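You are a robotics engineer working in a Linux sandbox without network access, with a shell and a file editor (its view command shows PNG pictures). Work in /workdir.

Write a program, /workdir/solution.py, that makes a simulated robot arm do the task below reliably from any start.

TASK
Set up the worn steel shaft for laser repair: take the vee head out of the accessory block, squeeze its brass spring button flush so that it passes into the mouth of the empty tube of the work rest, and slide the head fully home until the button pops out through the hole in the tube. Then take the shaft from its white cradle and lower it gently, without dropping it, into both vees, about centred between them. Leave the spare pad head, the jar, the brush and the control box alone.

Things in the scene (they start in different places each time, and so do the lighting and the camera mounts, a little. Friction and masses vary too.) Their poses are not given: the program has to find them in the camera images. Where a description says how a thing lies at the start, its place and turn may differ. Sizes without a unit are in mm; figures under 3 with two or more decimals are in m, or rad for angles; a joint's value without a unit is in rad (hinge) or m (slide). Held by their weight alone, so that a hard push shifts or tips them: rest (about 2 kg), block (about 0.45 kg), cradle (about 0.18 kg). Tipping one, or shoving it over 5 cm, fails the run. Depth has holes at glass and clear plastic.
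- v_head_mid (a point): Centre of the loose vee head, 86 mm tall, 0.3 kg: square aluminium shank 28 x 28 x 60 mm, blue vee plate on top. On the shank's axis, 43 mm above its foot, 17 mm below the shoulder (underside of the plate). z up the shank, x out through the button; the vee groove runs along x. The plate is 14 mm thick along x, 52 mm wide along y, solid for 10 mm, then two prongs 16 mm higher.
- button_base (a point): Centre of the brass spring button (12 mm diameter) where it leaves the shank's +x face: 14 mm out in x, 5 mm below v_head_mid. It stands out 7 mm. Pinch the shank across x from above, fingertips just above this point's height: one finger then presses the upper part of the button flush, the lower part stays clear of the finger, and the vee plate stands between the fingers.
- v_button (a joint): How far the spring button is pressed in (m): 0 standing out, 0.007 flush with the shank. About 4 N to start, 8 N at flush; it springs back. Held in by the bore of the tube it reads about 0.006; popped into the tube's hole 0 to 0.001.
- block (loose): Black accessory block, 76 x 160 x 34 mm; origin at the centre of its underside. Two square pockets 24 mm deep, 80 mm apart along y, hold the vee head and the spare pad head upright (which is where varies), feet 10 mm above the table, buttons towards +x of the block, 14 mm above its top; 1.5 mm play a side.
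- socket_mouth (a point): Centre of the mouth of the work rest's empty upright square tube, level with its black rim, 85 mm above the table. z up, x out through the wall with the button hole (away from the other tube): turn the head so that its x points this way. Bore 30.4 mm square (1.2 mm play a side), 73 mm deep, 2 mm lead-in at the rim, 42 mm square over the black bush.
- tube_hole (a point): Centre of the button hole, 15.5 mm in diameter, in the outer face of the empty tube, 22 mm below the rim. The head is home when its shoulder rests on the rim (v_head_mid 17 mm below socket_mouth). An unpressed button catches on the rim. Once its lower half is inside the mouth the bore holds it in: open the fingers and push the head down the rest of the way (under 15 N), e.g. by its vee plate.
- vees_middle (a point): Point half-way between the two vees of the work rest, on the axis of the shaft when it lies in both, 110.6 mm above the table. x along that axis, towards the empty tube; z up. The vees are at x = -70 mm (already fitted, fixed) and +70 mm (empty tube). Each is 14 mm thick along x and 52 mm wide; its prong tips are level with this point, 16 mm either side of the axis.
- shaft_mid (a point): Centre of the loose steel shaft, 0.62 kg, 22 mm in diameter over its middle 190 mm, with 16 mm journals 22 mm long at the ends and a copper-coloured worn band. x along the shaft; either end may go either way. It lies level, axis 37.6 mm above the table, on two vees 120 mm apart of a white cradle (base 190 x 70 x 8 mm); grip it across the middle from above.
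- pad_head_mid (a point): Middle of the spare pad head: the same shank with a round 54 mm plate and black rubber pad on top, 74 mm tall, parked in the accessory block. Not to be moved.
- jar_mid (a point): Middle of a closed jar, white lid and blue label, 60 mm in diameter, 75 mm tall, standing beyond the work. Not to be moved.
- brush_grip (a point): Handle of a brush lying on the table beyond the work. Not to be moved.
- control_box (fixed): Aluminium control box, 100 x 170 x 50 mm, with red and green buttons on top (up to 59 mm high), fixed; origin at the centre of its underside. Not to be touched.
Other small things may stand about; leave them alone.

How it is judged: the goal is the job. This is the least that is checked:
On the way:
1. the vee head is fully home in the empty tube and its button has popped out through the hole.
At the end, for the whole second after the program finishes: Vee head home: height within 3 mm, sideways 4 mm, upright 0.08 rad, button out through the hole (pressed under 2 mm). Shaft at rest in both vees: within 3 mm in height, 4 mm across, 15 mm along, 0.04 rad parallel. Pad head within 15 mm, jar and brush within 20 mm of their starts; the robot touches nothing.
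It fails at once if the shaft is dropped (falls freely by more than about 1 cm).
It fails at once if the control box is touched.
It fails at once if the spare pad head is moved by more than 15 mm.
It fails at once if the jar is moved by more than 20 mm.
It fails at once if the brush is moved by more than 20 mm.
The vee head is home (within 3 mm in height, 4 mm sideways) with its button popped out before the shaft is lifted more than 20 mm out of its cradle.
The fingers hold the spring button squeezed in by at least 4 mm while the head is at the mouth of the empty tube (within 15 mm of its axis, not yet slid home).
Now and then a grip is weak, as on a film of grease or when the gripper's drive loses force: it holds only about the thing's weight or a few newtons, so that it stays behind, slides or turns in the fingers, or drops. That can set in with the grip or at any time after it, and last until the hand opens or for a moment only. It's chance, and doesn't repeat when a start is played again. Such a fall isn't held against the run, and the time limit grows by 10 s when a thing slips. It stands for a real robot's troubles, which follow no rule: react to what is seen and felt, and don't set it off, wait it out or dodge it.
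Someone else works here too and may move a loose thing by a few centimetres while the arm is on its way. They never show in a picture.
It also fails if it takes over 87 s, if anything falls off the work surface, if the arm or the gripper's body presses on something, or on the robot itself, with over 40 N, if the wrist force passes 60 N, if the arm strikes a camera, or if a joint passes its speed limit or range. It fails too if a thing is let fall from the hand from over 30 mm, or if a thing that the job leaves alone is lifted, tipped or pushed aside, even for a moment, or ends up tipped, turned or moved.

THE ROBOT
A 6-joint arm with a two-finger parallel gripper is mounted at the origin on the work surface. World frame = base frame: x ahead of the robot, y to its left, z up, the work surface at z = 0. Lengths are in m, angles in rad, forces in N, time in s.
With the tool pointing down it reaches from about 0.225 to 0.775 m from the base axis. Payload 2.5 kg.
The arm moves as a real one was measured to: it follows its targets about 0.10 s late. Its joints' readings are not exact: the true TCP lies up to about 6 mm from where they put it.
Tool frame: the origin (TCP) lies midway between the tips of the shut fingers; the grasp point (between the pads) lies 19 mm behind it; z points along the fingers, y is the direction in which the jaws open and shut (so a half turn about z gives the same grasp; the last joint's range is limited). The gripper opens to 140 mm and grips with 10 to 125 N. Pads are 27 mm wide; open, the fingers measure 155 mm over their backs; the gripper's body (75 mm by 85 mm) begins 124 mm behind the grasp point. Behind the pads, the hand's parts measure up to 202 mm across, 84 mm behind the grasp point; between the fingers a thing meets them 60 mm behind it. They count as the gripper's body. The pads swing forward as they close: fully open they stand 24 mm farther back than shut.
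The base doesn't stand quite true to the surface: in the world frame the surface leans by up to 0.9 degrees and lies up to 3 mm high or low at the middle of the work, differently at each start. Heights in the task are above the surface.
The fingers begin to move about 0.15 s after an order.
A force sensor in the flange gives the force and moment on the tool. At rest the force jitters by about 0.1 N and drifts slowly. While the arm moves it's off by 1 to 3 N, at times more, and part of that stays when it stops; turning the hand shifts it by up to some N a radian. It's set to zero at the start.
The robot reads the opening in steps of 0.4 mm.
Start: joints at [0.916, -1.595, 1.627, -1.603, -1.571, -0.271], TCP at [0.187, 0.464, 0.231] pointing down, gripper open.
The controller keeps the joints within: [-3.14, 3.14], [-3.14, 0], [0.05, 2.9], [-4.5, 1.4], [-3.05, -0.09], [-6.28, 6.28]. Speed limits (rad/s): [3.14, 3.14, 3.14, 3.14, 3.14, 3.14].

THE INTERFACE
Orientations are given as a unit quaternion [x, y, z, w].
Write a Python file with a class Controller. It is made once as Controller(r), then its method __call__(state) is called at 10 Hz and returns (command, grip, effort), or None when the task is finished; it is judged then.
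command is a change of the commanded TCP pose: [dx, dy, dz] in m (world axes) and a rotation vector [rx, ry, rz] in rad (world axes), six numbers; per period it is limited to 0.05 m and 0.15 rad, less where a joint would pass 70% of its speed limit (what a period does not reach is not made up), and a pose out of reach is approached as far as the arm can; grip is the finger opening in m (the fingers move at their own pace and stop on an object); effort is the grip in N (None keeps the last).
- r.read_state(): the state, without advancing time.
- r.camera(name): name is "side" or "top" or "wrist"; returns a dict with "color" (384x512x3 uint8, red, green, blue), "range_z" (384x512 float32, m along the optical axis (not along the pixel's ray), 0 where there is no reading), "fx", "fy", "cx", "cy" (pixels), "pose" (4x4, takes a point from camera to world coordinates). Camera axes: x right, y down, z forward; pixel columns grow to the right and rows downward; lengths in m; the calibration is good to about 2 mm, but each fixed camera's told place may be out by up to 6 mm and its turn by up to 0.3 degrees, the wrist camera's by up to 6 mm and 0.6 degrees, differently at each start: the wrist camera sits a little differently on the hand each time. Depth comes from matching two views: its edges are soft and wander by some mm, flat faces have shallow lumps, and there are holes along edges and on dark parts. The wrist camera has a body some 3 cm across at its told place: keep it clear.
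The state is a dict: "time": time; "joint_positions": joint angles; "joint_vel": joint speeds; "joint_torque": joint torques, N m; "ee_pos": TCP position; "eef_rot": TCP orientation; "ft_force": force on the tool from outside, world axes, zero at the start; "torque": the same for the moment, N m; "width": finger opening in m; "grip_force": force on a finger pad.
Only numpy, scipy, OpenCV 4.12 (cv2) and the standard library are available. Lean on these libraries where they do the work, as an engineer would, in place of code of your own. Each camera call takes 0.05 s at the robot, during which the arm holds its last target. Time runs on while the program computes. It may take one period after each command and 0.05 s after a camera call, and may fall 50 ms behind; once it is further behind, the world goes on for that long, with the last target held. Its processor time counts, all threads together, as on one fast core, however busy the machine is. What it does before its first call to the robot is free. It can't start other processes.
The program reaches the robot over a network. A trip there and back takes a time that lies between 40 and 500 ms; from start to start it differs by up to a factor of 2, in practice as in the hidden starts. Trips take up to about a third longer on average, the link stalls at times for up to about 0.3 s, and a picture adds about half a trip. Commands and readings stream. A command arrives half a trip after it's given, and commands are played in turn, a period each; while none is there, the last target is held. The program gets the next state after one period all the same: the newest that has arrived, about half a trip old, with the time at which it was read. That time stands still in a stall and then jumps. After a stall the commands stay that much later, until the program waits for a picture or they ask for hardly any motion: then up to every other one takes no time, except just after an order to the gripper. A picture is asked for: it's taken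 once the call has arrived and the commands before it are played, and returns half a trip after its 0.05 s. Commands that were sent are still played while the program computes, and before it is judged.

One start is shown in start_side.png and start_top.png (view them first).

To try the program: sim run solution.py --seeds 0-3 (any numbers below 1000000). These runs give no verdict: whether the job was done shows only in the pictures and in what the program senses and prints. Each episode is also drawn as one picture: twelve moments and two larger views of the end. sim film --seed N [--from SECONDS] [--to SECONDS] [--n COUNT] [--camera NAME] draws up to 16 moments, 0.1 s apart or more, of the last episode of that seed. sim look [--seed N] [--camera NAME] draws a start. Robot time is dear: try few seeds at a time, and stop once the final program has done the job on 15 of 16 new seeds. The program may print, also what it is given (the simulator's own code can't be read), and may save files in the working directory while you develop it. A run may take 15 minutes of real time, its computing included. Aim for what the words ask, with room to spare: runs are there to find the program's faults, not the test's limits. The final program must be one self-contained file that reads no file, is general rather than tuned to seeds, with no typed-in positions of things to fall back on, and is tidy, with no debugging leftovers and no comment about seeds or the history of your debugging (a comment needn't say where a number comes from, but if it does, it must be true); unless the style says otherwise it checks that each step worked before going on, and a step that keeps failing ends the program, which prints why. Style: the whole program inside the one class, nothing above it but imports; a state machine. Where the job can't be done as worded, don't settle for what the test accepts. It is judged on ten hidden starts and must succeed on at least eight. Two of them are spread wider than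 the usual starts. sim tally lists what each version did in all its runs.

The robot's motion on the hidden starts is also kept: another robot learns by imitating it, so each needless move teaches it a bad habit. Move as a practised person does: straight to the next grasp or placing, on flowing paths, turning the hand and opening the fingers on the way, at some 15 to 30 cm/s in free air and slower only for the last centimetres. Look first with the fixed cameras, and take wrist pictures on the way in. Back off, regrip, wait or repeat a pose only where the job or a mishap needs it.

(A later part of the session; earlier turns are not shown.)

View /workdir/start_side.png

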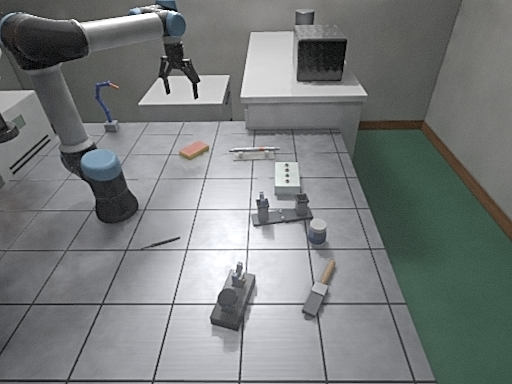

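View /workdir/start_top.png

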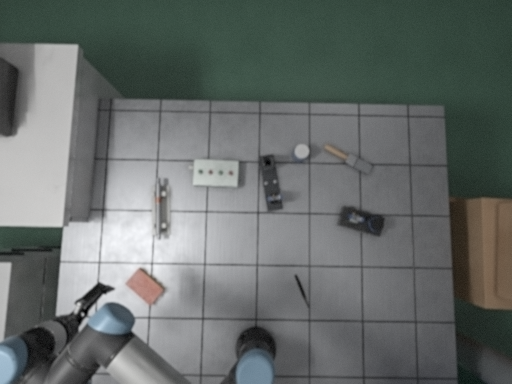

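```bash
cd /workdir; python3 - <<'E'
s=open('solution.py').read()
def rep(a,b,n=1):
    global s
    assert s.count(a)>=1,a
    s=s.replace(a,b)
def sub(start,end,new):
    global s
    a=s.index(start);b=s.index(end,a);s=s[:a]+new+s[b:]
rep('PINCH = 0.041','PINCH = 0.040')
rep('abs(tips[2, 3] - self.PINCH) < 0.0022','-0.002 < tips[2, 3] - self.PINCH < 0.0028')
rep('self.BUTTON_EDGE + 0.0055','self.BUTTON_EDGE + 0.0045');rep('self.creep(0.0035','self.creep(0.0045')
rep('''        if camera == "wrist":
            hand =''','''        if camera == "wrist":
            self.table = view["table"]
            hand =''')
rep('''        self.table = view["table"]
        return np.where''','''        return np.where''')
rep('''        unmoved = view["table"] @ self.pose(*(np.linalg.inv(view["table"]) @ near)[:2, 3], yaw=self.heading(near))
        return self.fit(view["points"], shape, self.best(view["points"], shape, [found, unmoved])[0], "xyw")''','''        start = self.best(view["points"], shape, [found, self.on_table(near)])[0]
        return self.fit(view["points"], shape, start, "xyw")''')
rep('''    @staticmethod
    def box(''','''    def on_table(self, pose):
        return self.level(pose) @ self.pose(z=-self.height(pose))

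    @staticmethod
    def box(''')
rep('''        hover = self.rest @ self.pose(z=self.RIM + 0.03)''','''        self.rest = self.on_table(self.rest)
        hover = self.rest @ self.pose(z=self.RIM + 0.03)''')
rep('''        view, base = self.look("wrist"), self.force()
''','''        spot = np.linalg.inv(self.table) @ spot
        view, base = self.look("wrist"), self.force()
''');rep('''view["table"] @ np.linalg.inv(self.table) @ spot''','view["table"] @ spot')
rep('''head = self.pose(z=-(np.linalg.inv(view["table"]) @ head)[2, 3]) @ head''','head = self.on_table(head)')
rep('''        for shape, pose in ((self.rest_shape, self.rest), (self.bare_block_shape, self.block)):''','''        rest_shape = self.fitted_rest_shape if self.head_home else self.rest_shape
        for shape, pose in ((rest_shape, self.rest), (self.bare_block_shape, self.block)):''')
rep('''[self.shaft @ self.pose(y=y) for y in np.arange(-0.015, 0.016, 0.005)]''','''[self.shaft @ self.pose(x, y) for x in np.arange(-0.03, 0.031, 0.01)
                   for y in np.arange(-0.015, 0.016, 0.005)]''')
rep('''                    if shaft is not None:
                        self.shaft = shaft
                        return "approach_shaft"
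        return self.setback("the shaft is nowhere''','''                    if shaft is None and camera != "wrist":
                        shaft = guess
                        self.false_leads.append(place)
                    if shaft is not None:
                        self.shaft = shaft
                        return "approach_shaft"
        return self.setback("the shaft is nowhere''')
rep('''        self.head_home = True
''','');rep('''(0.0018 if self.pushed else 0.001):
''','''(0.0018 if self.pushed else 0.001):
            self.head_home, self.false_leads = True, []
''')
rep('false_leads','tried_places')
rep('''        self.opening = 0.14
''','''        self.opening = 0.14
        self.told_mount = self.mount = None     # the wrist camera on the hand, as told and as found
        self.table = self.block = self.rest = self.cradle = self.head = self.shaft = None
        self.held = None        # pose of the held thing in the tool frame
        self.grip = None        # opening and grip force when it was last seen
        self.scenery = None     # height map at the start
        self.obstacles = None
''')
rep('''        self.tried_places = []
        self.trouble''','''        self.tried_places = []  # where a lost thing has been looked for
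        self.trouble''')
open('solution.py','w').write(s)
E
cat solution.py | sed -n 1,480p; awk 'length>120' solution.py; wc -l solution.py
```

```bash
cd /workdir; sed -n '481,$p' solution.py
```

```text
from collections import Counter
from itertools import product

import cv2
import numpy as np
from scipy.optimize import least_squares
from scipy.spatial.transform import Rotation


class Controller:
    """Fits the vee head into the work rest, then lays the shaft in both vees.

    A state machine: each state is a method that yields one command a period while
    it moves, and returns the name of the next state. Poses are 4x4 matrices. Shapes are
    signed distance functions in mm; all else is in m, rad, N and s.
    """

    PERIOD = 0.1
    MAX_VISITS = 8

    CRUISE = 0.28
    ACCELERATION = 0.7
    TURN_LENGTH = (0.6, 0.6, 0.22)  # path length that a radian about each world axis counts for
    JOINT_SPEED = 1.8       # close to where the controller limits a joint
    INNER_REACH = 0.27      # paths keep this far from the base axis
    TRAVEL_HEIGHT = 0.165   # of the fingertips, above the table

    RIM = 0.085             # heights above the table
    HEAD_IN_BLOCK = 0.010
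    SHAFT_IN_CRADLE = 0.0376
    SHAFT_IN_VEES = 0.1106
    SHOULDER = 0.060        # heights above the head's foot
    PINCH = 0.040
    BUTTON_EDGE = 0.032
    SHAFT_DEPTH = 0.019     # of the shaft's axis behind the fingertips
    SHANK_WIDTH = 0.028
    SHAFT_WIDTH = 0.022
    WIDE = 0.06             # finger opening that clears the head
    EFFORT = 22.0           # ample for the button and the shaft, yet slips before a jam does harm
    PAD_GIVE = 5e-5         # m of opening per N of grip

    REAIM = 0.04            # a thing farther than this from where it was is looked at again
    SEEN = 80               # surface patches that show the head to be there
    EXPLAINED = 0.65        # share of the points there that must lie on it
    PROBES = ((0, 0), (0.0015, 0.0015), (-0.0015, -0.0015), (0.0015, -0.0015), (-0.0015, 0.0015))

    # Ways the head can rest: tilt of its shank from upright, spin about the shank,
    # and how far its middle then is below its top.
    RESTING = ((0, 0, 0.035), (1.57, 0, 0.014), (1.36, 0, 0.016), (1.88, 0, 0.022), (1.38, 1.57, 0.03))

    # Flat faces of the fully open hand, measured in the tool frame (mm):
    # normal, offset, and the corners of a box around the face.
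    HAND_FACES = (
        ((1, 0, 0), 11.55, (0, -100, -133), (24, 100, -100)),
        ((0, 1, 0), -70.1, (-7, -82, -83), (8, -58, -42)),
        ((0, 1, 0), 70.1, (-7, 58, -83), (8, 82, -42)),
        ((0, -0.7648, 0.6442), -126.5, (-7, 38, -148), (8, 78, -107)),
        ((0, 0.8899, 0.4562), -125.7, (-7, -92, -148), (8, -62, -109)),
    )

    # Boxes around the knuckles, the body, the camera and the wrist, in the tool frame (mm).
    HAND_PARTS = (((-20, -60, -138), (20, 60, -88)), ((-45, -50, -240), (45, 50, -140)),
                  ((55, -10, -255), (115, 50, -195)), ((-70, -70, -340), (70, 70, -260)))

    CELL = 0.004            # height map
    MAP_CORNER = np.array([-0.1, -0.9])
    MAP_SIZE = (290, 450)

    def __init__(self, r):
        cv2.setNumThreads(1)
        self.robot = r
        self.templates = {
            "block": self.template(self.block_shape, (-54, 54), (-56, 136), self.bare_block_shape),
            "rest": self.template(self.rest_shape, (-194, 54), (-44, 44), self.fitted_rest_shape),
            "fitted rest": self.template(self.fitted_rest_shape, (-194, 54), (-44, 44)),
            "cradle": self.template(self.cradle_shape, (-134, 134), (-48, 48)),
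        }
        self.hand = np.vstack([np.mgrid[tuple(slice(a, b + 1, 10) for a, b in zip(*part))].reshape(3, -1).T
                               for part in self.HAND_PARTS]) / 1000
        self.now = None
        self.target = None      # the commanded tool pose
        self.opening = 0.14
        self.told_mount = self.mount = None     # the wrist camera on the hand, as told and as found
        self.table = self.block = self.rest = self.cradle = self.head = self.shaft = None
        self.held = None        # pose of the held thing in the tool frame
        self.grip = None        # opening and grip force when it was last seen
        self.scenery = None     # height map at the start
        self.obstacles = None
        self.blocked = False    # whether the last move ended against something
        self.pushed = False     # whether the head has been pressed against its stop
        self.head_home = False
        self.jams = 0
        self.tried_places = []  # where a lost thing has been looked for
        self.trouble = ""
        self.commands = self.run()

    def __call__(self, state):
        self.now = state
        command = next(self.commands, None)
        return None if command is None else (command, self.opening, self.EFFORT)

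    def run(self):
        """Go from state to state until the job is done or a step has failed too often."""
        self.target = self.tool()
        state, visits = "survey", Counter()
        while state not in ("done", "failed") and visits[state] < self.MAX_VISITS:
            visits[state] += 1
            outcome = getattr(self, state)()
            state = outcome if isinstance(outcome, str) else (yield from outcome)
        if state == "done":
            print("Done: the head is home and the shaft lies in both vees.")
        else:
            print(f"Giving up: {self.trouble}.")

    def setback(self, why, next_state):
        self.trouble = why
        print(f"{self.now['time']:.1f} s: {why}")
        return next_state

    # ------------------------------------------------------------ states: head

    def survey(self):
        """Calibrate the wrist camera and find the three work places from above."""
        self.calibrate(self.robot.camera("wrist"))
        view = self.look("top")
        self.table, self.scenery = view["table"], view["heights"]
        places = {name: self.search(view, name, 0.7) for name in ("block", "rest", "cradle")}
        missing = [name for name, pose in places.items() if pose is None]
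        if missing:
            side = self.look("side")
            for name in missing:
                places[name] = self.search(side, name, 0.66)
                if places[name] is None:
                    places[name] = self.search(view, name, 0.62)
                if places[name] is None:
                    return self.setback(f"the {name} is not to be seen", "survey")
        self.block, self.rest, self.cradle = places.values()
        self.head = self.block @ self.pose(z=self.HEAD_IN_BLOCK)
        self.shaft = self.cradle @ self.pose(z=self.SHAFT_IN_CRADLE)
        return "approach_head"

    def approach_head(self):
        """Come in above the block, and measure the head and the side its button is on."""
        self.opening = self.WIDE
        yield from self.travel(self.hand_over(self.head @ self.pose(z=0.115, yaw=np.pi / 2)))
        view = self.look("wrist")
        block = self.locate(view, "block", self.block)
        if block is None:
            return self.setback("the block is not where it was", "relocate")
        moved, self.block = self.distance(block, self.block), block
        self.head = block @ self.pose(z=self.HEAD_IN_BLOCK)
        if moved > self.REAIM:
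            return self.setback("the block has been moved", "approach_head")
        points = self.above(view["points"], block, 0.038)
        self.head = self.fit(points, self.head_shape, self.head, "xy")
        if not self.shows_head(points, self.head):
            return self.setback("the head is not in its pocket", "find_head")
        if not self.face_button(view):
            return self.setback("the button is not to be seen", "approach_head")
        return "grasp_head"

    def grasp_head(self):
        """Pinch the shank with one fingertip over the upper part of the button."""
        self.opening = self.WIDE
        grasp = self.hand_over(self.head @ self.pose(z=self.PINCH, yaw=np.pi / 2))
        if not (yield from self.descend(grasp, 0.045)):
            return self.setback("the fingers met something above the head", "find_head")
        if not (yield from self.close(self.SHANK_WIDTH)):
            yield from self.release()
            return self.setback("the pinch on the shank is not right", "find_head")
        self.held = np.linalg.inv(grasp) @ self.head
        return "carry_head"

    def carry_head(self):
        self.rest = self.on_table(self.rest)
        hover = self.rest @ self.pose(z=self.RIM + 0.03) @ np.linalg.inv(self.held)
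        width = self.now["width"]
        if not (yield from self.travel(hover, height=0.135 + self.held[2, 3],
                                       alarm=lambda: self.now["width"] < width - 0.004)):
            yield from self.until(lambda: self.distance(self.tool(), self.target) < 0.002, 0.6)
        return "aim_head"

    def aim_head(self):
        """Measure the head in the fingers and the tube below it in one picture."""
        if self.empty():
            return self.setback("the head has slipped out of the fingers", "find_head")
        view = self.look("wrist")
        self.grip = self.now["width"], self.now["grip_force"]
        if not self.measure_held_head(view):
            return self.setback("the head is not to be seen in the fingers", "find_head")
        foot = np.linalg.inv(self.rest) @ self.target @ self.held
        if np.hypot(*foot[:2, 3]) > self.REAIM:
            if foot[2, 3] < 0.03:
                return self.setback("the head has stayed behind", "find_head")
            return self.setback("the head has slid in the fingers", "carry_head")
        if foot[2, 3] > self.RIM:
            rest = self.locate(view, "rest", self.rest)
            if rest is None:
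                return self.setback("the rest is not where it was", "relocate")
            moved, self.rest = self.distance(rest, self.rest), rest
            if moved > self.REAIM:
                return self.setback("the rest has been moved", "carry_head")
        return "insert_head"

    def insert_head(self):
        """Slide the shank in until the fingertips are just above the rim.

        If the button is no longer squeezed, go only as deep as it allows: the head
        then stands in the tube, where it can be pinched afresh.
        """
        tips = np.linalg.inv(self.held)
        squeezed = (-0.002 < tips[2, 3] - self.PINCH < 0.0028 and abs(tips[1, 3]) < 0.006
                    and tips[2, 2] < -np.cos(0.1) and self.firm(self.SHANK_WIDTH))
        if squeezed:
            depth = tips[2, 3] - 0.0012
        else:
            lowest_tip = tips[2, 3] - 0.0135 * abs(tips[2, 0])
            depth = min(self.BUTTON_EDGE, lowest_tip) - 0.003
        mouth = self.rest @ self.pose(*self.PROBES[self.jams % len(self.PROBES)], self.RIM)
        height = (np.linalg.inv(mouth) @ self.target @ self.held)[2, 3]
        profile = ((0.012, 0.15), (0.001, 0.06), (-0.005, 0.012), (0.004 - depth, 0.04), (-depth, 0.015))
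        if height < -0.02:
            profile = ((-depth, 0.007),)
        legs = [(mouth @ self.pose(z=z) @ tips, speed) for z, speed in profile if z < height - 0.0005]
        if legs and not (yield from self.move(legs, turn=(0, 1), limit=9, alarm=self.grip_changed)):
            if not self.blocked:
                return self.setback("the grip on the head has changed", "aim_head")
            if (np.linalg.inv(mouth) @ self.tool() @ self.held)[2, 3] > -0.02:
                self.jams += 1
                return self.setback("the head catches at the mouth of the tube", "withdraw_head")
        if height > 0:
            rest = self.locate(self.look("wrist"), "rest", self.rest)
            if rest is not None and self.distance(rest, self.rest) > 0.012:
                self.rest = rest
                return self.setback("the head has missed the tube", "withdraw_head")
        self.rest, self.jams = mouth @ self.pose(z=-self.RIM), 0
        yield from self.release(0.04)
        return "check_head"

    def withdraw_head(self):
        """Lift the foot clear of the rim for another try."""
        foot = (np.linalg.inv(self.rest) @ self.target @ self.held)[2, 3]
        yield from self.move([(self.pose(z=self.RIM + 0.025 - foot) @ self.target, 0.1)])
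        return "aim_head"

    def check_head(self):
        """See how deep the head sits in the tube, and what it needs next."""
        view = self.look("wrist")
        depth = self.depth_in_tube(view)
        if depth is None:
            return self.setback("the head is not in the tube", "find_head")
        if depth > self.SHOULDER - (0.0018 if self.pushed else 0.001):
            self.head_home, self.tried_places = True, []
            return "approach_shaft"
        if depth > self.BUTTON_EDGE + 0.0045:
            self.trouble = "the head won't go home"
            return "push_head"
        return self.setback("the button has caught on the rim", "regrip_head")

    def regrip_head(self):
        """Pinch the button of a head that stands in the tube."""
        self.opening = 0.05
        grasp = self.hand_over(self.head @ self.pose(z=self.PINCH, yaw=np.pi / 2))
        if not (yield from self.move([(grasp, 0.06)], limit=12)):
            return self.setback("the fingers met something at the tube", "find_head")
        if not (yield from self.close(self.SHANK_WIDTH)):
            yield from self.release(0.05)
            return self.setback("the pinch on the shank is not right", "check_head")
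        self.held = np.linalg.inv(grasp) @ self.head
        self.grip = self.now["width"], self.now["grip_force"]
        return "insert_head"

    def push_head(self):
        """Press the head home, with the fingertips on its shoulder either side of the plate."""
        shoulder = self.hand_over(self.head @ self.pose(z=self.SHOULDER + 0.003, yaw=np.pi / 2))
        home = self.hand_over(self.rest @ self.pose(z=self.RIM + 0.0015, yaw=np.pi / 2))
        yield from self.move([(shoulder, 0.12)])
        self.opening = 0.019
        yield from self.until(lambda: self.now["width"] < 0.036)
        base = self.force()
        if (yield from self.move([(home, 0.03)], limit=22)):
            yield from self.creep(0.0045, base, 10)
        self.pushed = self.blocked
        self.opening = 0.04
        yield self.step_to(self.pose(z=0.002) @ self.target)
        yield from self.until(lambda: self.now["width"] > 0.032)
        return "check_head"

    # ----------------------------------------------------------- states: shaft

    def approach_shaft(self):
        """Come in above the shaft and measure it."""
        self.opening = 0.05
        yield from self.travel(self.hand_over(self.level(self.shaft) @ self.pose(z=0.05)), height=0.15)
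        view = self.look("wrist")
        guesses = [self.shaft @ self.pose(x, y) for x in np.arange(-0.03, 0.031, 0.01)
                   for y in np.arange(-0.015, 0.016, 0.005)]
        if self.distance(self.shaft, self.cradle) < 0.08:
            cradle = self.locate(view, "cradle", self.cradle)
            if cradle is not None:
                self.cradle = cradle
                guesses.append(cradle @ self.pose(z=self.SHAFT_IN_CRADLE))
        shaft = self.measure_shaft(view["points"], guesses)
        if shaft is None:
            return self.setback("the shaft is not where it was", "find_shaft")
        moved, self.shaft = self.distance(shaft, self.shaft), shaft
        if moved > self.REAIM:
            return self.setback("the shaft has been moved", "approach_shaft")
        self.obstacles = self.obstacle_map(view, self.shaft_shape, shaft)
        return "grasp_shaft"

    def grasp_shaft(self):
        """Grip the shaft as near its middle as there is room for the fingers."""
        depth = min(self.SHAFT_DEPTH, self.height(self.shaft) - 0.003)
        options = [(self.hand_over(self.shaft @ self.pose(x=x, z=-deep)), opening)
                   for deep in (depth, 0.004) for opening in (0.05, 0.032) for x in (0, 0.015, -0.015, 0.03, -0.03)]
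        grasp, opening = next((option for option in options if self.clear(*option)), (None, None))
        if grasp is None:
            return self.setback("there is no room for the fingers beside the shaft", "find_shaft")
        self.opening = opening
        if not (yield from self.descend(grasp, 0.03)):
            return self.setback("the fingers met something above the shaft", "approach_shaft")
        if not (yield from self.close(self.SHAFT_WIDTH)):
            yield from self.release(opening)
            return self.setback("the grip on the shaft is not right", "approach_shaft")
        self.held = np.linalg.inv(grasp) @ self.shaft
        return "carry_shaft"

    def carry_shaft(self):
        """Bring the shaft to just short of the vees, where it doesn't hide them, and measure both."""
        hover = self.pose(z=0.03) @ self.hand_at_vees()
        aside = self.rest[:3, 1] @ (self.target - hover)[:3, 3]
        hover[:3, 3] += np.copysign(0.05, aside) * self.rest[:3, 1]
        yield from self.travel(hover, height=self.height(hover) + 0.012, alarm=self.empty)
        view = None if self.empty() else self.look("wrist")
        if view is None or not self.measure_held_shaft(view):
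            return self.setback("the shaft has slipped out of the fingers", "find_shaft")
        rest = self.locate(view, "rest", self.rest)
        if rest is None:
            return self.setback("the rest is not where it was", "relocate")
        moved, self.rest = self.distance(rest, self.rest), rest
        if moved > self.REAIM:
            return self.setback("the rest has been moved", "carry_shaft")
        return "lay_shaft"

    def lay_shaft(self):
        """Lower the shaft until the vees take its weight, and only then let go."""
        seat, base = self.hand_at_vees(), self.force()
        profile = ((0.024, 0.15), (0.016, 0.08), (0.006, 0.05), (0.001, 0.02))
        if (yield from self.move([(self.pose(z=z) @ seat, speed) for z, speed in profile], turn=(0, 2), limit=9)):
            yield from self.creep(0.005, base, 3.5)
        if not (self.empty() or (self.blocked and self.distance(self.tool(), seat) < 0.005)):
            if (self.measure_held_shaft(self.look("wrist"))
                    and self.distance(self.target, self.hand_at_vees()) > 0.004):
                yield from self.move([(self.pose(z=0.03) @ self.target, 0.1)])
                return self.setback("the shaft does not meet the vees where it should", "carry_shaft")
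        yield from self.release(0.05)
        return "check_shaft"

    def check_shaft(self):
        """Lift the hand clear and see that the shaft lies in both vees."""
        yield from self.rise(0.145)
        view = self.look("wrist")
        seat = self.rest @ self.pose(x=-0.07, z=self.SHAFT_IN_VEES)
        shaft = self.measure_shaft(view["points"], [seat @ self.pose(x=x) for x in np.arange(-0.04, 0.041, 0.01)])
        if shaft is None:
            return self.setback("the shaft is not in the vees", "find_shaft")
        error = np.linalg.inv(seat) @ shaft
        if (abs(error[:3, 3]) < (0.01, 0.004, 0.0025)).all() and abs(error[0, 0]) > np.cos(0.035):
            return "done"
        self.shaft = shaft
        return self.setback("the shaft does not lie true in the vees", "approach_shaft")

    # --------------------------------------------------------- states: mishaps

    def relocate(self):
        """Rise for a wider view and find the block and the rest again."""
        yield from self.rise()
        self.refresh(self.look("wrist"), least=0.68, reach=0.2)
        if self.opening > 0:
            return "approach_head"
        return "carry_shaft" if self.head_home else "carry_head"

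    def find_head(self):
        """Look for the head in the tube, in its pocket, and wherever something new lies."""
        yield from self.release()
        yield from self.rise(0.125)
        view = self.look("wrist")
        self.refresh(view)
        if self.distance(self.target, self.rest) < 0.2 and self.depth_in_tube(view) is not None:
            return "return_to_tube"
        pocket = self.block @ self.pose(z=self.HEAD_IN_BLOCK)
        points = self.above(view["points"], self.block, 0.038)
        if self.shows_head(points, self.fit(points, self.head_shape, pocket, "xy")):
            self.head = pocket
            return "approach_head"
        yield from self.rise()
        for camera in ("wrist", "top", "side"):
            for stray in self.strays(self.look(camera)):
                place = np.median(stray, axis=0)
                if np.ptp(stray[:, :2], axis=0).max() < 0.13 and not self.ruled_out(place):
                    self.head = self.pose(*place, yaw=self.heading(self.target) + np.pi / 2)
                    return "inspect_head"
        return self.setback("the head is nowhere to be seen", "find_head")

    def return_to_tube(self):
        yield from self.travel(self.hand_over(self.head @ self.pose(z=0.1, yaw=np.pi / 2)))
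        yield from self.move([(self.hand_over(self.head @ self.pose(z=0.07, yaw=np.pi / 2)), 0.1)], limit=12)
        return "check_head"

    def inspect_head(self):
        """Measure a fallen head from close by, however it lies."""
        place = self.head[:3, 3]
        self.opening = 0.11
        over = self.level(self.head) @ self.pose(z=0.135 - self.height(self.head), yaw=np.pi / 2)
        yield from self.travel(self.hand_over(over))
        view = self.look("wrist")
        strays = [s for s in self.strays(view) if np.linalg.norm(np.median(s, axis=0) - place) < 0.06]
        head = self.measure_fallen_head(view, np.vstack(strays)) if strays else None
        if head is None:
            self.tried_places.append(place)
            return self.setback("what lies here is not the head", "find_head")
        self.obstacles = self.obstacle_map(view, self.head_shape, head)
        self.head = head
        if head[2, 2] < np.cos(0.4):
            return "stand_head"
        if not self.face_button(view):
            return self.setback("the button is not to be seen", "inspect_head")
        self.opening = self.WIDE
        yield from self.travel(self.hand_over(self.head @ self.pose(z=0.115, yaw=np.pi / 2)))
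        return "grasp_head"

    def stand_head(self):
        """Pick up a lying head with the hand aslant, and stand it on a free spot."""
        choice = self.slanted_grasp()
        if choice is None:
            return self.setback("the fallen head can't be reached", "failed")
        grasp, spot = choice
        self.opening = 0.05
        yield from self.travel(grasp @ self.pose(z=-0.08))
        if not (yield from self.descend(grasp, 0.04)):
            return self.setback("the fingers met something beside the head", "find_head")
        if not (yield from self.close(self.SHANK_WIDTH)):
            return self.setback("the grip on the fallen head is not right", "find_head")
        self.held = np.linalg.inv(grasp) @ self.head
        yield from self.travel(self.pose(z=0.025) @ spot @ np.linalg.inv(self.held), height=0.18,
                               alarm=self.empty)
        if self.empty():
            return self.setback("the head has slipped out of the fingers", "find_head")
        spot = np.linalg.inv(self.table) @ spot
        view, base = self.look("wrist"), self.force()
        head = self.fit(view["held"], self.head_shape, view["tool"] @ self.held, "xyzrpw")
        floor = view["table"] @ spot
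        down = floor @ np.linalg.inv(head) @ view["tool"]
        if (yield from self.move([(self.pose(z=0.01) @ down, 0.08), (self.pose(z=0.002) @ down, 0.02)],
                                 turn=(0, 1), limit=8)):
            yield from self.creep(0.008, base, 3)
        yield from self.release(0.08)
        self.head = floor @ self.pose(z=0.045)
        return "inspect_head"

    def find_shaft(self):
        """Look for the shaft in its cradle, and wherever something new and long lies."""
        yield from self.release()
        yield from self.rise(self.SHAFT_IN_CRADLE + 0.05)
        points = self.look("wrist")["points"]
        if self.measure_shaft(points, [self.rest @ self.pose(x=-0.07, z=self.SHAFT_IN_VEES)]) is not None:
            return "check_shaft"
        shaft = self.measure_shaft(points, [self.cradle @ self.pose(z=self.SHAFT_IN_CRADLE)])
        if shaft is not None:
            self.shaft = shaft
            return "approach_shaft"
        yield from self.rise()
        for camera in ("wrist", "top", "side"):
            view = self.look(camera)
            if camera == "wrist":
                self.refresh(view)
            for stray in self.strays(view):
                line = cv2.fitLine(stray.astype(np.float32), cv2.DIST_L1, 0, 0.001, 0.01).ravel().astype(float)
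                ends = np.percentile((stray - line[3:]) @ line[:3], (1, 99))
        count, labels, stats, _ = cv2.connectedComponentsWithStats(cv2.morphologyEx(mask, cv2.MORPH_OPEN, np.ones((3, 3))))
1114 solution.py
```

```text
                place = line[3:] + line[:3] * ends.mean() - (0, 0, 0.008)
                if 0.1 < np.ptp(ends) < 0.28 and not self.ruled_out(place):
                    guess = (self.pose(*place, yaw=np.arctan2(line[1], line[0]))
                             @ self.pose(pitch=-np.arcsin(line[2])))
                    guesses = [guess @ self.pose(x=x) for x in np.arange(-0.06, 0.061, 0.01)]
                    shaft = self.measure_shaft(view["points"], guesses)
                    if shaft is None and camera != "wrist":
                        shaft = guess
                        self.tried_places.append(place)
                    if shaft is not None:
                        self.shaft = shaft
                        return "approach_shaft"
        return self.setback("the shaft is nowhere to be seen", "find_shaft")

    # ------------------------------------------------------------------ motion

    def tool(self):
        pose = np.eye(4)
        pose[:3, :3] = Rotation.from_quat(self.now["eef_rot"]).as_matrix()
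        pose[:3, 3] = self.now["ee_pos"]
        return pose

    def force(self):
        return np.array(self.now["ft_force"])

    def hand_over(self, frame):
        """Tool pose pointing down the frame's z, with its x along the frame's either way."""
        return min((frame @ np.diag([side, -side, -1, 1]) for side in (1, -1)), key=self.turn_cost)

    def turn_cost(self, pose):
        """The turn to a tool pose, counted more where it winds up the last joint."""
        turn = Rotation.from_matrix(pose[:3, :3] @ self.target[:3, :3].T).as_rotvec()
        joints = self.now["joint_positions"]
        swing = np.arctan2(pose[1, 3], pose[0, 3]) - np.arctan2(self.target[1, 3], self.target[0, 3])
        return np.linalg.norm(turn) + 3 * max(0, abs(joints[5] + swing - turn[2]) - 3.3)

    def hand_at_vees(self):
        """Tool pose that puts the held shaft in the vees."""
        seats = (self.rest @ self.pose(x=-0.07, z=self.SHAFT_IN_VEES, yaw=yaw) for yaw in (0, np.pi))
        return min((seat @ np.linalg.inv(self.held) for seat in seats), key=self.turn_cost)

    def step_to(self, pose):
        turn = Rotation.from_matrix(pose[:3, :3] @ self.target[:3, :3].T).as_rotvec()
        command = np.r_[pose[:3, 3] - self.target[:3, 3], turn]
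        self.target = pose
        return command

    def until(self, condition, timeout=1.5):
        for _ in range(round(timeout / self.PERIOD)):
            if condition():
                return True
            yield np.zeros(6)
        return condition()

    def plan(self, legs, turn):
        """One pose a period along the legs, (pose, speed) each, with rounded corners.

        The hand turns to the last pose between the two corners numbered in turn.
        """
        corners = np.array([self.target[:3, 3]] + [pose[:3, 3] for pose, _ in legs])
        lengths = np.linalg.norm(np.diff(corners, axis=0), axis=1) + 1e-6
        marks = np.r_[0, np.cumsum(lengths)]
        along = np.linspace(0, marks[-1], 600)
        path = np.column_stack([np.interp(along, marks, c) for c in corners.T])
        for i in range(1, len(legs)):
            before = min(lengths[i - 1] / (1 if i == 1 else 2), 0.07)
            after = min(lengths[i] / (1 if i == len(legs) - 1 else 2), 0.07)
            inside = (along > marks[i] - before) & (along < marks[i] + after)
            u = (along[inside, None] - marks[i] + before) / (before + after)
            path[inside] = (corners[i]
                            + (1 - u) ** 2 * (corners[i - 1] - corners[i]) * before / lengths[i - 1]
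                            + u ** 2 * (corners[i + 1] - corners[i]) * after / lengths[i])
        radius = np.hypot(path[:, :1], path[:, 1:2])
        path[:, :2] *= np.maximum(radius, min(self.INNER_REACH, radius[0, 0], radius[-1, 0])) / radius
        rotation = Rotation.from_matrix(legs[-1][0][:3, :3] @ self.target[:3, :3].T).as_rotvec()
        u = np.interp(along, marks[list(turn)], (0, 1))
        turned = (u * u * (3 - 2 * u))[:, None] * rotation
        ds = np.linalg.norm(np.diff(np.c_[path, turned * self.TURN_LENGTH], axis=0), axis=1) + 1e-9
        s = np.r_[0, np.cumsum(ds)]
        caps = np.array([speed for _, speed in legs])[np.searchsorted(marks[1:-1], along)] ** 2
        caps[[0, -1]] = 0
        ramp = 2 * self.ACCELERATION * s
        rising = np.minimum.accumulate(caps - ramp) + ramp
        falling = np.minimum.accumulate((caps + ramp)[::-1])[::-1] - ramp
        speed = np.sqrt(np.maximum(np.minimum(rising, falling), 1e-12))
        time = np.r_[0, np.cumsum(2 * ds / (speed[1:] + speed[:-1]))]
        ticks = np.linspace(0, time[-1], int(time[-1] / self.PERIOD) + 2)[1:]
        samples = np.column_stack([np.interp(ticks, time, c) for c in np.c_[path, turned].T])
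        poses = np.tile(np.eye(4), (len(ticks), 1, 1))
        poses[:, :3, :3] = Rotation.from_rotvec(samples[:, 3:]).as_matrix() @ self.target[:3, :3]
        poses[:, :3, 3] = samples[:, :3]
        return poses

    def move(self, legs, turn=(0, -1), limit=np.inf, alarm=lambda: False):
        """Follow the legs. Stop and return False on the alarm, or if pushed up by more than limit."""
        base, self.blocked, fastest = self.force(), False, 0
        for pose in self.plan(legs, turn):
            fastest = max(fastest, np.abs(self.now["joint_vel"]).max())
            if self.force()[2] - base[2] > limit:
                self.blocked = True
                yield from self.give_way()
                return False
            if alarm():
                return False
            yield self.step_to(pose)
        if fastest > self.JOINT_SPEED:
            # The controller may have cut some commands short: go on from where the arm stops.
            yield from self.until(lambda: False, 0.6)
            self.target = self.tool()
            for pose in self.plan([(legs[-1][0], 0.1)], (0, 1)):
                yield self.step_to(pose)
        return True

    def give_way(self):
        """Take the target back to where the hand met resistance."""
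        yield self.step_to(self.pose(z=0.001) @ self.tool())
        yield np.zeros(6)

    def travel(self, goal, height=TRAVEL_HEIGHT, alarm=lambda: False):
        """Rise clear of things, cross at a safe height and come down on the goal."""
        across = np.linalg.norm((goal - self.target)[:2, 3])
        if across < 0.06 and self.turn_cost(goal) < 0.7:
            height = self.height(goal)
        climb, legs = height - self.height(self.target), []
        if climb > 0.04:
            legs.append((self.pose(z=0.028) @ self.target, 0.1))
        first = len(legs)
        if climb > 0.004:
            legs.append((self.pose(z=climb) @ self.target, self.CRUISE))
        legs.append((self.pose(z=max(height - self.height(goal), 0)) @ goal, self.CRUISE))
        last = len(legs)
        if height > self.height(goal) + 0.001:
            legs.append((goal, self.CRUISE))
        else:
            legs[-1] = goal, self.CRUISE
        return (yield from self.move(legs, turn=(first, last), alarm=alarm))

    def rise(self, height=0.26):
        """Go straight up to a height, and point the hand down."""
        climb = height - self.height(self.target)
        upright = self.level(self.target @ self.pose(roll=np.pi)) @ self.pose(roll=np.pi)
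        if climb > 0.005:
            half, top = self.pose(z=climb / 2) @ self.target, self.pose(z=climb) @ upright
            yield from self.move([(half, 0.2), (top, self.CRUISE)], turn=(1, 2))

    def descend(self, grasp, straight):
        """Line up, then come down the last stretch along the fingers."""
        legs = [(grasp @ self.pose(z=-straight - 0.01), 0.15), (grasp @ self.pose(z=-straight), 0.15),
                (grasp @ self.pose(z=-0.01), 0.12), (grasp, 0.05)]
        return (yield from self.move(legs, turn=(0, 2), limit=12))

    def creep(self, reach, base, touch):
        """Feel downward, never far ahead of the hand, until the force exceeds base by touch."""
        end = self.target[2, 3] - reach
        for _ in range(40):
            self.blocked = self.force()[2] - base[2] > touch
            lead, left = self.now["ee_pos"][2] - self.target[2, 3], self.target[2, 3] - end
            if self.blocked or (left < 1e-5 and lead < 1e-4):
                break
            yield self.step_to(self.pose(z=-np.clip(min(0.0013 - lead, left), 0, 0.0005)) @ self.target)

    # ----------------------------------------------------------------- gripper

    def firm(self, width):
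        """Whether the fingers squeeze something of this width; the pads give a little."""
        squeeze = self.now["grip_force"]
        return squeeze > 0.7 * self.EFFORT and abs(self.now["width"] + squeeze * self.PAD_GIVE - width) < 0.002

    def empty(self):
        return self.now["width"] < 0.011

    def grip_changed(self):
        width, squeeze = self.grip
        return abs(self.now["width"] - width) > 0.0003 or abs(self.now["grip_force"] - squeeze) > 1.5

    def close(self, width):
        self.opening = 0.0
        return (yield from self.until(lambda: self.firm(width), 1.2))

    def release(self, opening=WIDE):
        self.opening = opening
        yield from self.until(lambda: self.now["width"] > opening - 0.008)

    def clear(self, pose, opening):
        """Whether the hand, at this pose and opening, stays above the obstacle map."""
        fingers = np.mgrid[-0.012:0.013:0.008, 0.002:0.007:0.004, -0.06:0.001:0.01].reshape(3, -1).T
        fingers = fingers + (0, opening / 2, 0)
        points = self.apply(np.linalg.inv(self.table) @ pose, np.vstack([fingers, fingers * (1, -1, 1), self.hand]))
        cells = np.clip(self.cells(points), 0, np.subtract(self.MAP_SIZE, 1))
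        return (points[:, 2] > self.obstacles[tuple(cells.T)]).all()

    def reachable(self, pose):
        flange = (pose @ self.pose(z=-0.25))[:2, 3]
        return 0.28 < np.linalg.norm(flange) < 0.72 and 0.25 < np.linalg.norm(pose[:2, 3]) < 0.75

    def slanted_grasp(self):
        """A grasp on the lying head's shank, and the pose to set the head down in, or None.

        The hand leans one way to grasp and the other way to stand the head up. Where
        it has no room to lean, the head is first laid down somewhere that has.
        """
        grasps = []
        for slant, quarter, side in product(np.radians(np.arange(40, 111, 5)), range(4), (1, -1)):
            grasp = (self.head @ self.pose(z=0.024, yaw=quarter * np.pi / 2) @ self.pose(pitch=slant)
                     @ np.diag([side, -side, -1, 1]))
            lean = np.arccos(-grasp[2, 2])
            if lean < 1.0 and abs(grasp[2, 1]) < 0.45:
                room = self.height(grasp) - 0.003 - abs(grasp[2, :2]) @ (0.0135, 0.032)
                grasp = grasp @ self.pose(z=min(room / np.cos(lean), 0.012))
                if self.reachable(grasp) and self.clear(grasp, 0.05):
                    grasps.append((max(slant, lean) + 0.05 * self.turn_cost(grasp), slant, grasp))
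        if not grasps:
            return None
        _, slant, grasp = min(grasps, key=lambda entry: entry[0])
        held = np.linalg.inv(grasp) @ self.head
        attitude = np.eye(4)
        if slant > 1.06:
            attitude[:3, :3], attitude[2, 3] = self.head[:3, :3], 0.016
        room = cv2.distanceTransform((self.obstacles <= 0).astype(np.uint8), cv2.DIST_L2, 5) * self.CELL
        places = np.argwhere(room[::5, ::5] > 0.1) * 5 * self.CELL + self.MAP_CORNER
        places = places[(abs(np.hypot(*places.T) - 0.48) < 0.12) & (places[:, 0] > 0.25) & (abs(places[:, 1]) < 0.45)]
        for place in places[np.argsort(np.linalg.norm(places - self.head[:2, 3], axis=1))][:60]:
            spots = [self.table @ self.pose(*place, yaw=yaw) @ attitude for yaw in np.arange(12) * np.pi / 6]
            for spot in sorted(spots, key=lambda spot: np.trace(self.head[:3, :3].T @ spot[:3, :3]), reverse=True)[:7]:
                hand = spot @ np.linalg.inv(held)
                if self.reachable(hand) and self.clear(hand, 0.08):
                    return grasp, spot
        return None

    # -------------------------------------------------------------- perception

    @staticmethod
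    def cloud(picture):
        """Points in the camera frame, and a mask of those that aren't smeared over an edge."""
        z = picture["range_z"]
        rows, columns = np.indices(z.shape, np.float32)
        points = np.dstack([(columns - picture["cx"]) / picture["fx"] * z,
                            (rows - picture["cy"]) / picture["fy"] * z, z])
        filled = np.where(z > 0, z, cv2.medianBlur(z, 3))
        slope = np.hypot(*np.gradient(filled)) * picture["fx"]
        return points, (z > 0) & (slope < 9 * z)

    def calibrate(self, picture):
        """Find how the wrist camera really sits, from its view of the open hand."""
        self.told_mount = np.linalg.inv(self.tool()) @ picture["pose"]
        points, good = self.cloud(picture)
        good &= cv2.erode((cv2.medianBlur(picture["range_z"], 3) < 0.24).astype(np.uint8), np.ones((7, 7))) > 0
        points = points[good][::2]
        mount = self.told_mount.copy()
        side = self.apply(mount, points)
        side = side[(side[:, 2] > -0.13) & (side[:, 2] < -0.105), 0]
        counts, bins = np.histogram(side, np.arange(0, 0.024, 0.001))
        mount[0, 3] += self.HAND_FACES[0][1] / 1000 - bins[counts.argmax()] - 0.0005
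        for gate in (9, 7, 4, 2, 1.2, 1.2):
            seen = self.apply(mount, points) * 1000
            rows, misses = [], []
            for normal, offset, low, high in self.HAND_FACES:
                face = seen[((seen > low) & (seen < high)).all(axis=1)]
                face = face[abs(face @ normal - offset) < (min(gate, 2) if normal[0] else gate)]
                weight = (len(face) + 100) ** -0.5
                rows.append(weight * np.c_[np.tile(normal, (len(face), 1)), np.cross(face, normal)])
                misses.append(weight * (offset - face @ normal))
            free = 3 if gate > 2 else 6
            step = np.zeros(6)
            step[:free] = np.linalg.lstsq(np.vstack(rows)[:, :free], np.concatenate(misses), rcond=None)[0]
            mount = self.pose(*step[:3] / 1000, *step[3:]) @ mount
        self.mount = mount

    def look(self, camera):
        """Take a picture: its points in the world, the table's frame and a height map."""
        picture = self.robot.camera(camera)
        points, good = self.cloud(picture)
        points, view = points[good], {"colours": picture["color"][good]}
        if camera == "wrist":
            view["tool"] = picture["pose"] @ np.linalg.inv(self.told_mount)
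            local = self.apply(self.mount, points)
            points = self.apply(view["tool"], local)
        else:
            points = self.apply(picture["pose"], points)
        flat = points[::13]
        flat = flat[(abs(flat[:, 2]) < 0.025) & (flat[:, 0] > 0.1) & (flat[:, 0] < 0.85) & (abs(flat[:, 1]) < 0.6)]
        for gate in (0.008, 0.004, 0.003, 0.002):
< truncated lines 283-356 >
... (the vee head put in or taken out) differs are left out.
        """
        grid = np.mgrid[x_range[0]:x_range[1] + 1:2, y_range[0]:y_range[1] + 1:2, 0:114:2].astype(float)
        heights, other = ((grid[2] * (solid(grid.reshape(3, -1).T).reshape(grid.shape[1:]) <= 0))
                          .max(axis=2).astype(np.float32) for solid in (shape, variant or shape))
        steps = cv2.morphologyEx(np.maximum(heights, other), cv2.MORPH_GRADIENT, np.ones((3, 3)))
        even = (heights == other) & (steps < 7) & ((heights > 0) | (cv2.dilate(heights, np.ones((7, 7))) == 0))
        spots, heights = np.c_[grid[0, even, 0], grid[1, even, 0]] / 1000, heights[even] / 1000
        layers = np.digitize(heights, (0.004, 0.025, 0.06, 0.09))
        chosen = np.concatenate([
            np.random.default_rng(0).choice(np.flatnonzero(layers == layer), 36)
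            for layer in np.unique(layers)])
        yaws = np.radians(np.arange(0, 360, 4))
        turned = np.exp(1j * yaws)[:, None] * (spots[chosen] @ (1, 1j)) / self.CELL
        offsets = np.rint(turned.real).astype(int) * self.MAP_SIZE[1] + np.rint(turned.imag).astype(int)
        return {"shape": shape, "yaws": yaws, "offsets": offsets, "heights": heights[chosen],
                "top": heights[np.hypot(*spots.T) < 0.025].max()}

    def search(self, view, name, least, near=None, reach=0.08):
        """The pose on the table at which a template best matches the height map, or None."""
        template, heights = self.templates[name], view["heights"]
        tops = ((heights > 0.75 * template["top"]) & (heights < template["top"] + 0.035)).astype(np.uint8)
        cells = np.argwhere(cv2.dilate(tops, np.ones((9, 9))) > 0)
        places = cells * self.CELL + self.MAP_CORNER
        yaws, offsets = template["yaws"], template["offsets"]
        if near is None:
            keep = (np.hypot(*places.T) > 0.2) & (np.hypot(*places.T) < 0.82) & (places[:, 0] > 0.1)
        else:
            keep = np.linalg.norm(places - near[:2, 3], axis=1) < reach
            alike = np.cos(yaws - self.heading(near)) > np.cos(0.6)
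            yaws, offsets = yaws[alike], offsets[alike]
        places, cells = places[keep], cells[keep] @ (self.MAP_SIZE[1], 1)
        if not len(cells):
            return None
        for yaw_stride, spot_stride, count in ((3, 6, 150), (1, 1, 1)):
            expected = template["heights"][::spot_stride]
            seen = heights.take(cells[:, None, None] + offsets[::yaw_stride, ::spot_stride], mode="clip")
            agree = np.clip(1.5 - abs(seen - expected) / (0.005 + 0.15 * expected), 0, 1)
            scores = np.where(seen < -0.5, 0.5, agree).mean(axis=2)
            best = np.argsort(-scores.max(axis=1))[:count]
            places, cells, scores = places[best], cells[best], scores[best]
        if scores.max() < least:
            return None
        return view["table"] @ self.pose(*places[0], yaw=yaws[scores.argmax()])

    def fit(self, points, shape, pose, free):
        """Refine a pose to the points along its own axes: x, y, z, roll (r), pitch (p), yaw (w)."""
        axes = ["xyzrpw".index(letter) for letter in free]
        units = np.array([0.001] * 3 + [0.02] * 3)

        def shifted(values):
            change = np.zeros(6)
            change[axes] = values
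            return self.pose(*change * units)

        def misses(values, local):
            change = shifted(values)
            return shape((local - change[:3, 3] * 1000) @ change[:3, :3])

        points = points[np.linalg.norm(points - pose[:3, 3], axis=1) < 0.22]
        for gate, scale, count in ((8, 2.0, 500), (3, 0.7, 1500)):
            local = self.apply(np.linalg.inv(pose), points) * 1000
            close = abs(shape(local)) < gate
            points, local = points[close], local[close]
            if len(local) < 50:
                break
            result = least_squares(misses, np.zeros(len(axes)), args=(local[::len(local) // count + 1],),
                                   loss="cauchy", f_scale=scale, ftol=1e-4, xtol=1e-2, max_nfev=15)
            pose = pose @ shifted(result.x)
        return pose

    def best(self, points, shape, guesses):
        """The guessed poses, those that explain most points first."""
        guesses = np.array(guesses)
        points = points[np.linalg.norm(points - guesses[:, :3, 3].mean(axis=0), axis=1) < 0.16]
        points = points[::len(points) // 400 + 1]
        local = (points - guesses[:, None, :3, 3]) @ guesses[:, :3, :3] * 1000
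        misses = shape(local.reshape(-1, 3)).reshape(len(guesses), -1)
        return guesses[np.argsort(-np.exp(-(misses / 2.5) ** 2).sum(axis=1))]

    def support(self, points, shape, pose):
        """How much of the shape's surface the points lie on, in 3 mm patches."""
        local = self.apply(np.linalg.inv(pose), points) * 1000
        return len(np.unique(local[abs(shape(local)) < 1.5] // 3, axis=0))

    def share(self, points, shape, pose):
        """The share of the points that lie on the shape's surface."""
        return (abs(shape(self.apply(np.linalg.inv(pose), points) * 1000)) < 1.5).sum() / max(len(points), 1)

    def shows_head(self, points, pose):
        return (self.support(points, self.head_shape, pose) > self.SEEN
                and self.share(points, self.head_shape, pose) > self.EXPLAINED)

    def above(self, points, frame, height):
        """The points near a frame's z axis and higher than this in it."""
        local = self.apply(np.linalg.inv(frame), points)
        return points[(local[:, 2] > height) & (np.hypot(local[:, 0], local[:, 1]) < 0.04)]

    def locate(self, view, name, near, least=0.62, reach=0.08):
        """The exact pose of the block, the rest or the cradle within reach of a known one, or None."""
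        if name == "rest" and self.head_home:
            name = "fitted rest"
        found, shape = self.search(view, name, least, near, reach), self.templates[name]["shape"]
        if found is None:
            return None
        start = self.best(view["points"], shape, [found, self.on_table(near)])[0]
        return self.fit(view["points"], shape, start, "xyw")

    def refresh(self, view, least=0.78, reach=0.08):
        """Update the block and the rest where they are in plain view."""
        block = self.locate(view, "block", self.block, least, reach)
        rest = self.locate(view, "rest", self.rest, least, reach)
        if block is not None:
            self.block, self.head = block, block @ self.pose(z=self.HEAD_IN_BLOCK)
        if rest is not None:
            self.rest = rest

    def measure_held_head(self, view):
        """Update where the head sits in the fingers; it can slide and swivel between the pads."""
        points, expected = self.unexplained(view["held"]), view["tool"] @ self.held
        points = points[np.linalg.norm(points - view["tool"][:3, 3], axis=1) < 0.065]
        pivot = self.pose(z=self.held[2, 3] + 0.01)
        guesses = [expected @ pivot @ self.pose(roll=roll) @ np.linalg.inv(pivot) @ self.pose(z=z)
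                   for roll in np.arange(-0.9, 0.91, 0.15) for z in np.arange(-0.044, 0.01, 0.004)]
        head = self.fit(points, self.head_shape, self.best(points, self.head_shape, guesses)[0], "yzr")
        if head[:3, 2] @ expected[:3, 2] > np.cos(0.05):
            head[:3, :3] = expected[:3, :3]
            head = self.fit(points, self.head_shape, head, "yz")
        if not self.shows_head(points, head):
            return False
        self.held = np.linalg.inv(view["tool"]) @ head
        return True

    def measure_held_shaft(self, view):
        """Update where the shaft sits in the fingers; it can sink and swivel between the pads."""
        guesses = [view["tool"] @ self.held @ self.pose(z=z, pitch=pitch)
                   for z in np.arange(-0.02, 0.005, 0.004) for pitch in np.arange(-0.6, 0.61, 0.05)]
        shaft = self.fit(view["held"], self.shaft_shape, self.best(view["held"], self.shaft_shape, guesses)[0], "zp")
        if self.support(view["held"], self.shaft_shape, shaft) < self.SEEN:
            return False
        self.held = np.linalg.inv(view["tool"]) @ shaft
        return True

    def depth_in_tube(self, view):
        """How far the head's foot is below the rim, or None if the head isn't in the tube."""
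        mouth = self.rest @ self.pose(z=self.RIM)
        points = self.above(view["points"], mouth, 0.003)
        guesses = [mouth @ self.pose(z=-depth) for depth in np.arange(0.024, 0.062, 0.003)]
        head = self.fit(points, self.head_shape, self.best(points, self.head_shape, guesses)[0], "xyz")
        if not self.shows_head(points, head):
            return None
        depth = -(np.linalg.inv(mouth) @ head)[2, 3]
        self.head = mouth @ self.pose(z=-depth)
        return depth

    def measure_fallen_head(self, view, stray):
        """The head's pose from a cluster of points on it, or None if they aren't the head."""
        centre = np.median(stray, axis=0)
        points = self.unexplained(view["points"][np.linalg.norm(view["points"] - centre, axis=1) < 0.08])
        top = np.percentile(stray[:, 2], 95)
        corners = np.array(list(product((-0.014, 0.014), (-0.014, 0.014), (0, 0.06))))
        fits = []
        for tilt, spin, drop in self.RESTING:
            guesses = [self.pose(*centre[:2], top - drop, yaw=yaw) @ self.pose(pitch=tilt)
                       @ self.pose(y=y, z=-z) @ self.pose(yaw=spin)
                       for yaw in np.arange(24) * np.pi / 12 for y in (-0.005, 0.005) for z in (0.04, 0.05, 0.06)]
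            for guess in self.best(stray, self.head_shape, guesses)[:2]:
                head = self.fit(points, self.head_shape, guess, "xyzrpw")
                if self.apply(np.linalg.inv(view["table"]) @ head, corners)[:, 2].min() > -0.004:
                    fits.append(head)
        head = max(fits, key=lambda pose: self.share(stray, self.head_shape, pose), default=None)
        if head is None or self.share(stray, self.head_shape, head) < self.EXPLAINED:
            return None
        if head[2, 2] > np.cos(0.06):
            head[:3, :3] = self.level(head)[:3, :3]
            head = self.fit(points, self.head_shape, head, "xyzw")
            if abs(self.height(head)) < 0.003:
                head = self.on_table(head)
        return head

    def measure_shaft(self, points, guesses):
        """The shaft's pose, starting from the best of the guesses, or None if it isn't there."""
        shaft = self.best(points, self.shaft_shape, guesses)[0]
        shaft = self.fit(points, self.shaft_shape, shaft, "xyzpw")
        local = self.apply(np.linalg.inv(shaft), points) * 1000
        crest = (abs(self.shaft_shape(local)) < 2.5) & (local[:, 2] > 4)
        beside = (abs(local[:, 0]) < 110) & (abs(abs(local[:, 1]) - 19) < 4) & (abs(local[:, 2] - 11) < 4)
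        length = len(np.unique(local[crest, 0] // 10))
        return shaft if length >= 14 and beside.sum() < 0.25 * crest.sum() else None

    def face_button(self, view):
        """Turn the head's pose so that its x points through the brass button, if that can be told."""
        local = self.apply(np.linalg.inv(self.head), view["points"]) * 1000
        red, _, blue = view["colours"].T.astype(float)
        votes = []
        for side in (1, -1):
            there = self.box(local, (19 * side, 0, 39), (8, 12, 14)) < 0
            votes.append(there.sum() + 4 * (there & (red > 1.3 * blue + 5)).sum())
        if votes[1] > votes[0]:
            self.head = self.head @ self.pose(yaw=np.pi)
        return max(votes) > 2 * min(votes) + 15

    # ---------------------------------------------------------------- geometry

    @staticmethod
    def pose(x=0.0, y=0.0, z=0.0, roll=0.0, pitch=0.0, yaw=0.0):
        pose = np.eye(4)
        pose[:3, :3] = cv2.Rodrigues(np.array([roll, pitch, yaw], float))[0]
        pose[:3, 3] = x, y, z
        return pose

    @staticmethod
    def apply(pose, points):
        return points @ pose[:3, :3].T + pose[:3, 3]

    @staticmethod
    def distance(a, b):
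        return np.linalg.norm(a[:3, 3] - b[:3, 3])

    @staticmethod
    def heading(pose):
        return np.arctan2(pose[1, 0], pose[0, 0])

    def height(self, pose):
        return (np.linalg.inv(self.table) @ pose)[2, 3]

    def level(self, pose):
        """The pose with its z made the table's, keeping its heading."""
        level = self.table @ self.pose(yaw=self.heading(pose))
        level[:3, 3] = pose[:3, 3]
        return level

    def on_table(self, pose):
        return self.level(pose) @ self.pose(z=-self.height(pose))

    @staticmethod
    def box(p, centre, size):
        x, y, z = (abs(p[:, i] - centre[i]) - size[i] / 2 for i in range(3))
        outside = np.sqrt(np.maximum(x, 0) ** 2 + np.maximum(y, 0) ** 2 + np.maximum(z, 0) ** 2)
        return outside + np.minimum(np.maximum(np.maximum(x, y), z), 0)

    def plate_shape(self, p):
        """Vee plate; origin in the middle of its underside."""
        return np.maximum(self.box(p, (0, 0, 12.8), (14, 52, 25.6)), (p[:, 2] - 10 - abs(p[:, 1])) / np.sqrt(2))

    def head_shape(self, p):
        """Vee head without its button; origin in the middle of its foot."""
        return np.minimum(self.box(p, (0, 0, 30), (28, 28, 60)), self.plate_shape(p - (0, 0, 60)))

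    def bare_block_shape(self, p):
        """Block and pad head; origin on the table under the vee head's pocket, y towards the pad."""
        pad = np.maximum(np.hypot(p[:, 0], p[:, 1] - 80) - 26, abs(p[:, 2] - 77) - 7)
        return np.minimum.reduce([self.box(p, (0, 40, 17), (76, 160, 34)), self.box(p, (0, 80, 40), (28, 28, 60)), pad])

    def block_shape(self, p):
        return np.minimum(self.bare_block_shape(p), self.head_shape(p - (0, 0, 10)))

    def tube_shape(self, p):
        outside = np.minimum(self.box(p, (0, 0, 45), (37, 37, 70)), self.box(p, (0, 0, 81), (42, 42, 8)))
        return np.maximum(outside, 15.2 - np.maximum(abs(p[:, 0]), abs(p[:, 1])))

    def rest_shape(self, p):
        """Work rest; origin on the table under the empty tube, x away from the other tube."""
        return np.minimum.reduce([self.box(p, (-70, 0, 6), (220, 60, 12)), self.tube_shape(p),
                                  self.tube_shape(p + (140, 0, 0)), self.head_shape(p + (140, 0, -25))])

    def fitted_rest_shape(self, p):
        return np.minimum(self.rest_shape(p), self.head_shape(p - (0, 0, 25)))

    def shaft_shape(self, p):
        """Shaft; origin at its centre."""
        radius, along = np.hypot(p[:, 1], p[:, 2]), abs(p[:, 0])
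        return np.minimum(np.maximum(radius - 11, along - 95), np.maximum(radius - 8, along - 117))

    def cradle_shape(self, p):
        """Shaft on its cradle; origin on the table under its centre."""
        folded = np.c_[abs(p[:, 0]), p[:, 1:]]
        return np.minimum.reduce([self.shaft_shape(p - (0, 0, 37.6)), self.box(p, (0, 0, 4), (190, 70, 8)),
                                  self.box(folded, (60, 0, 19), (14, 52, 38))])
```

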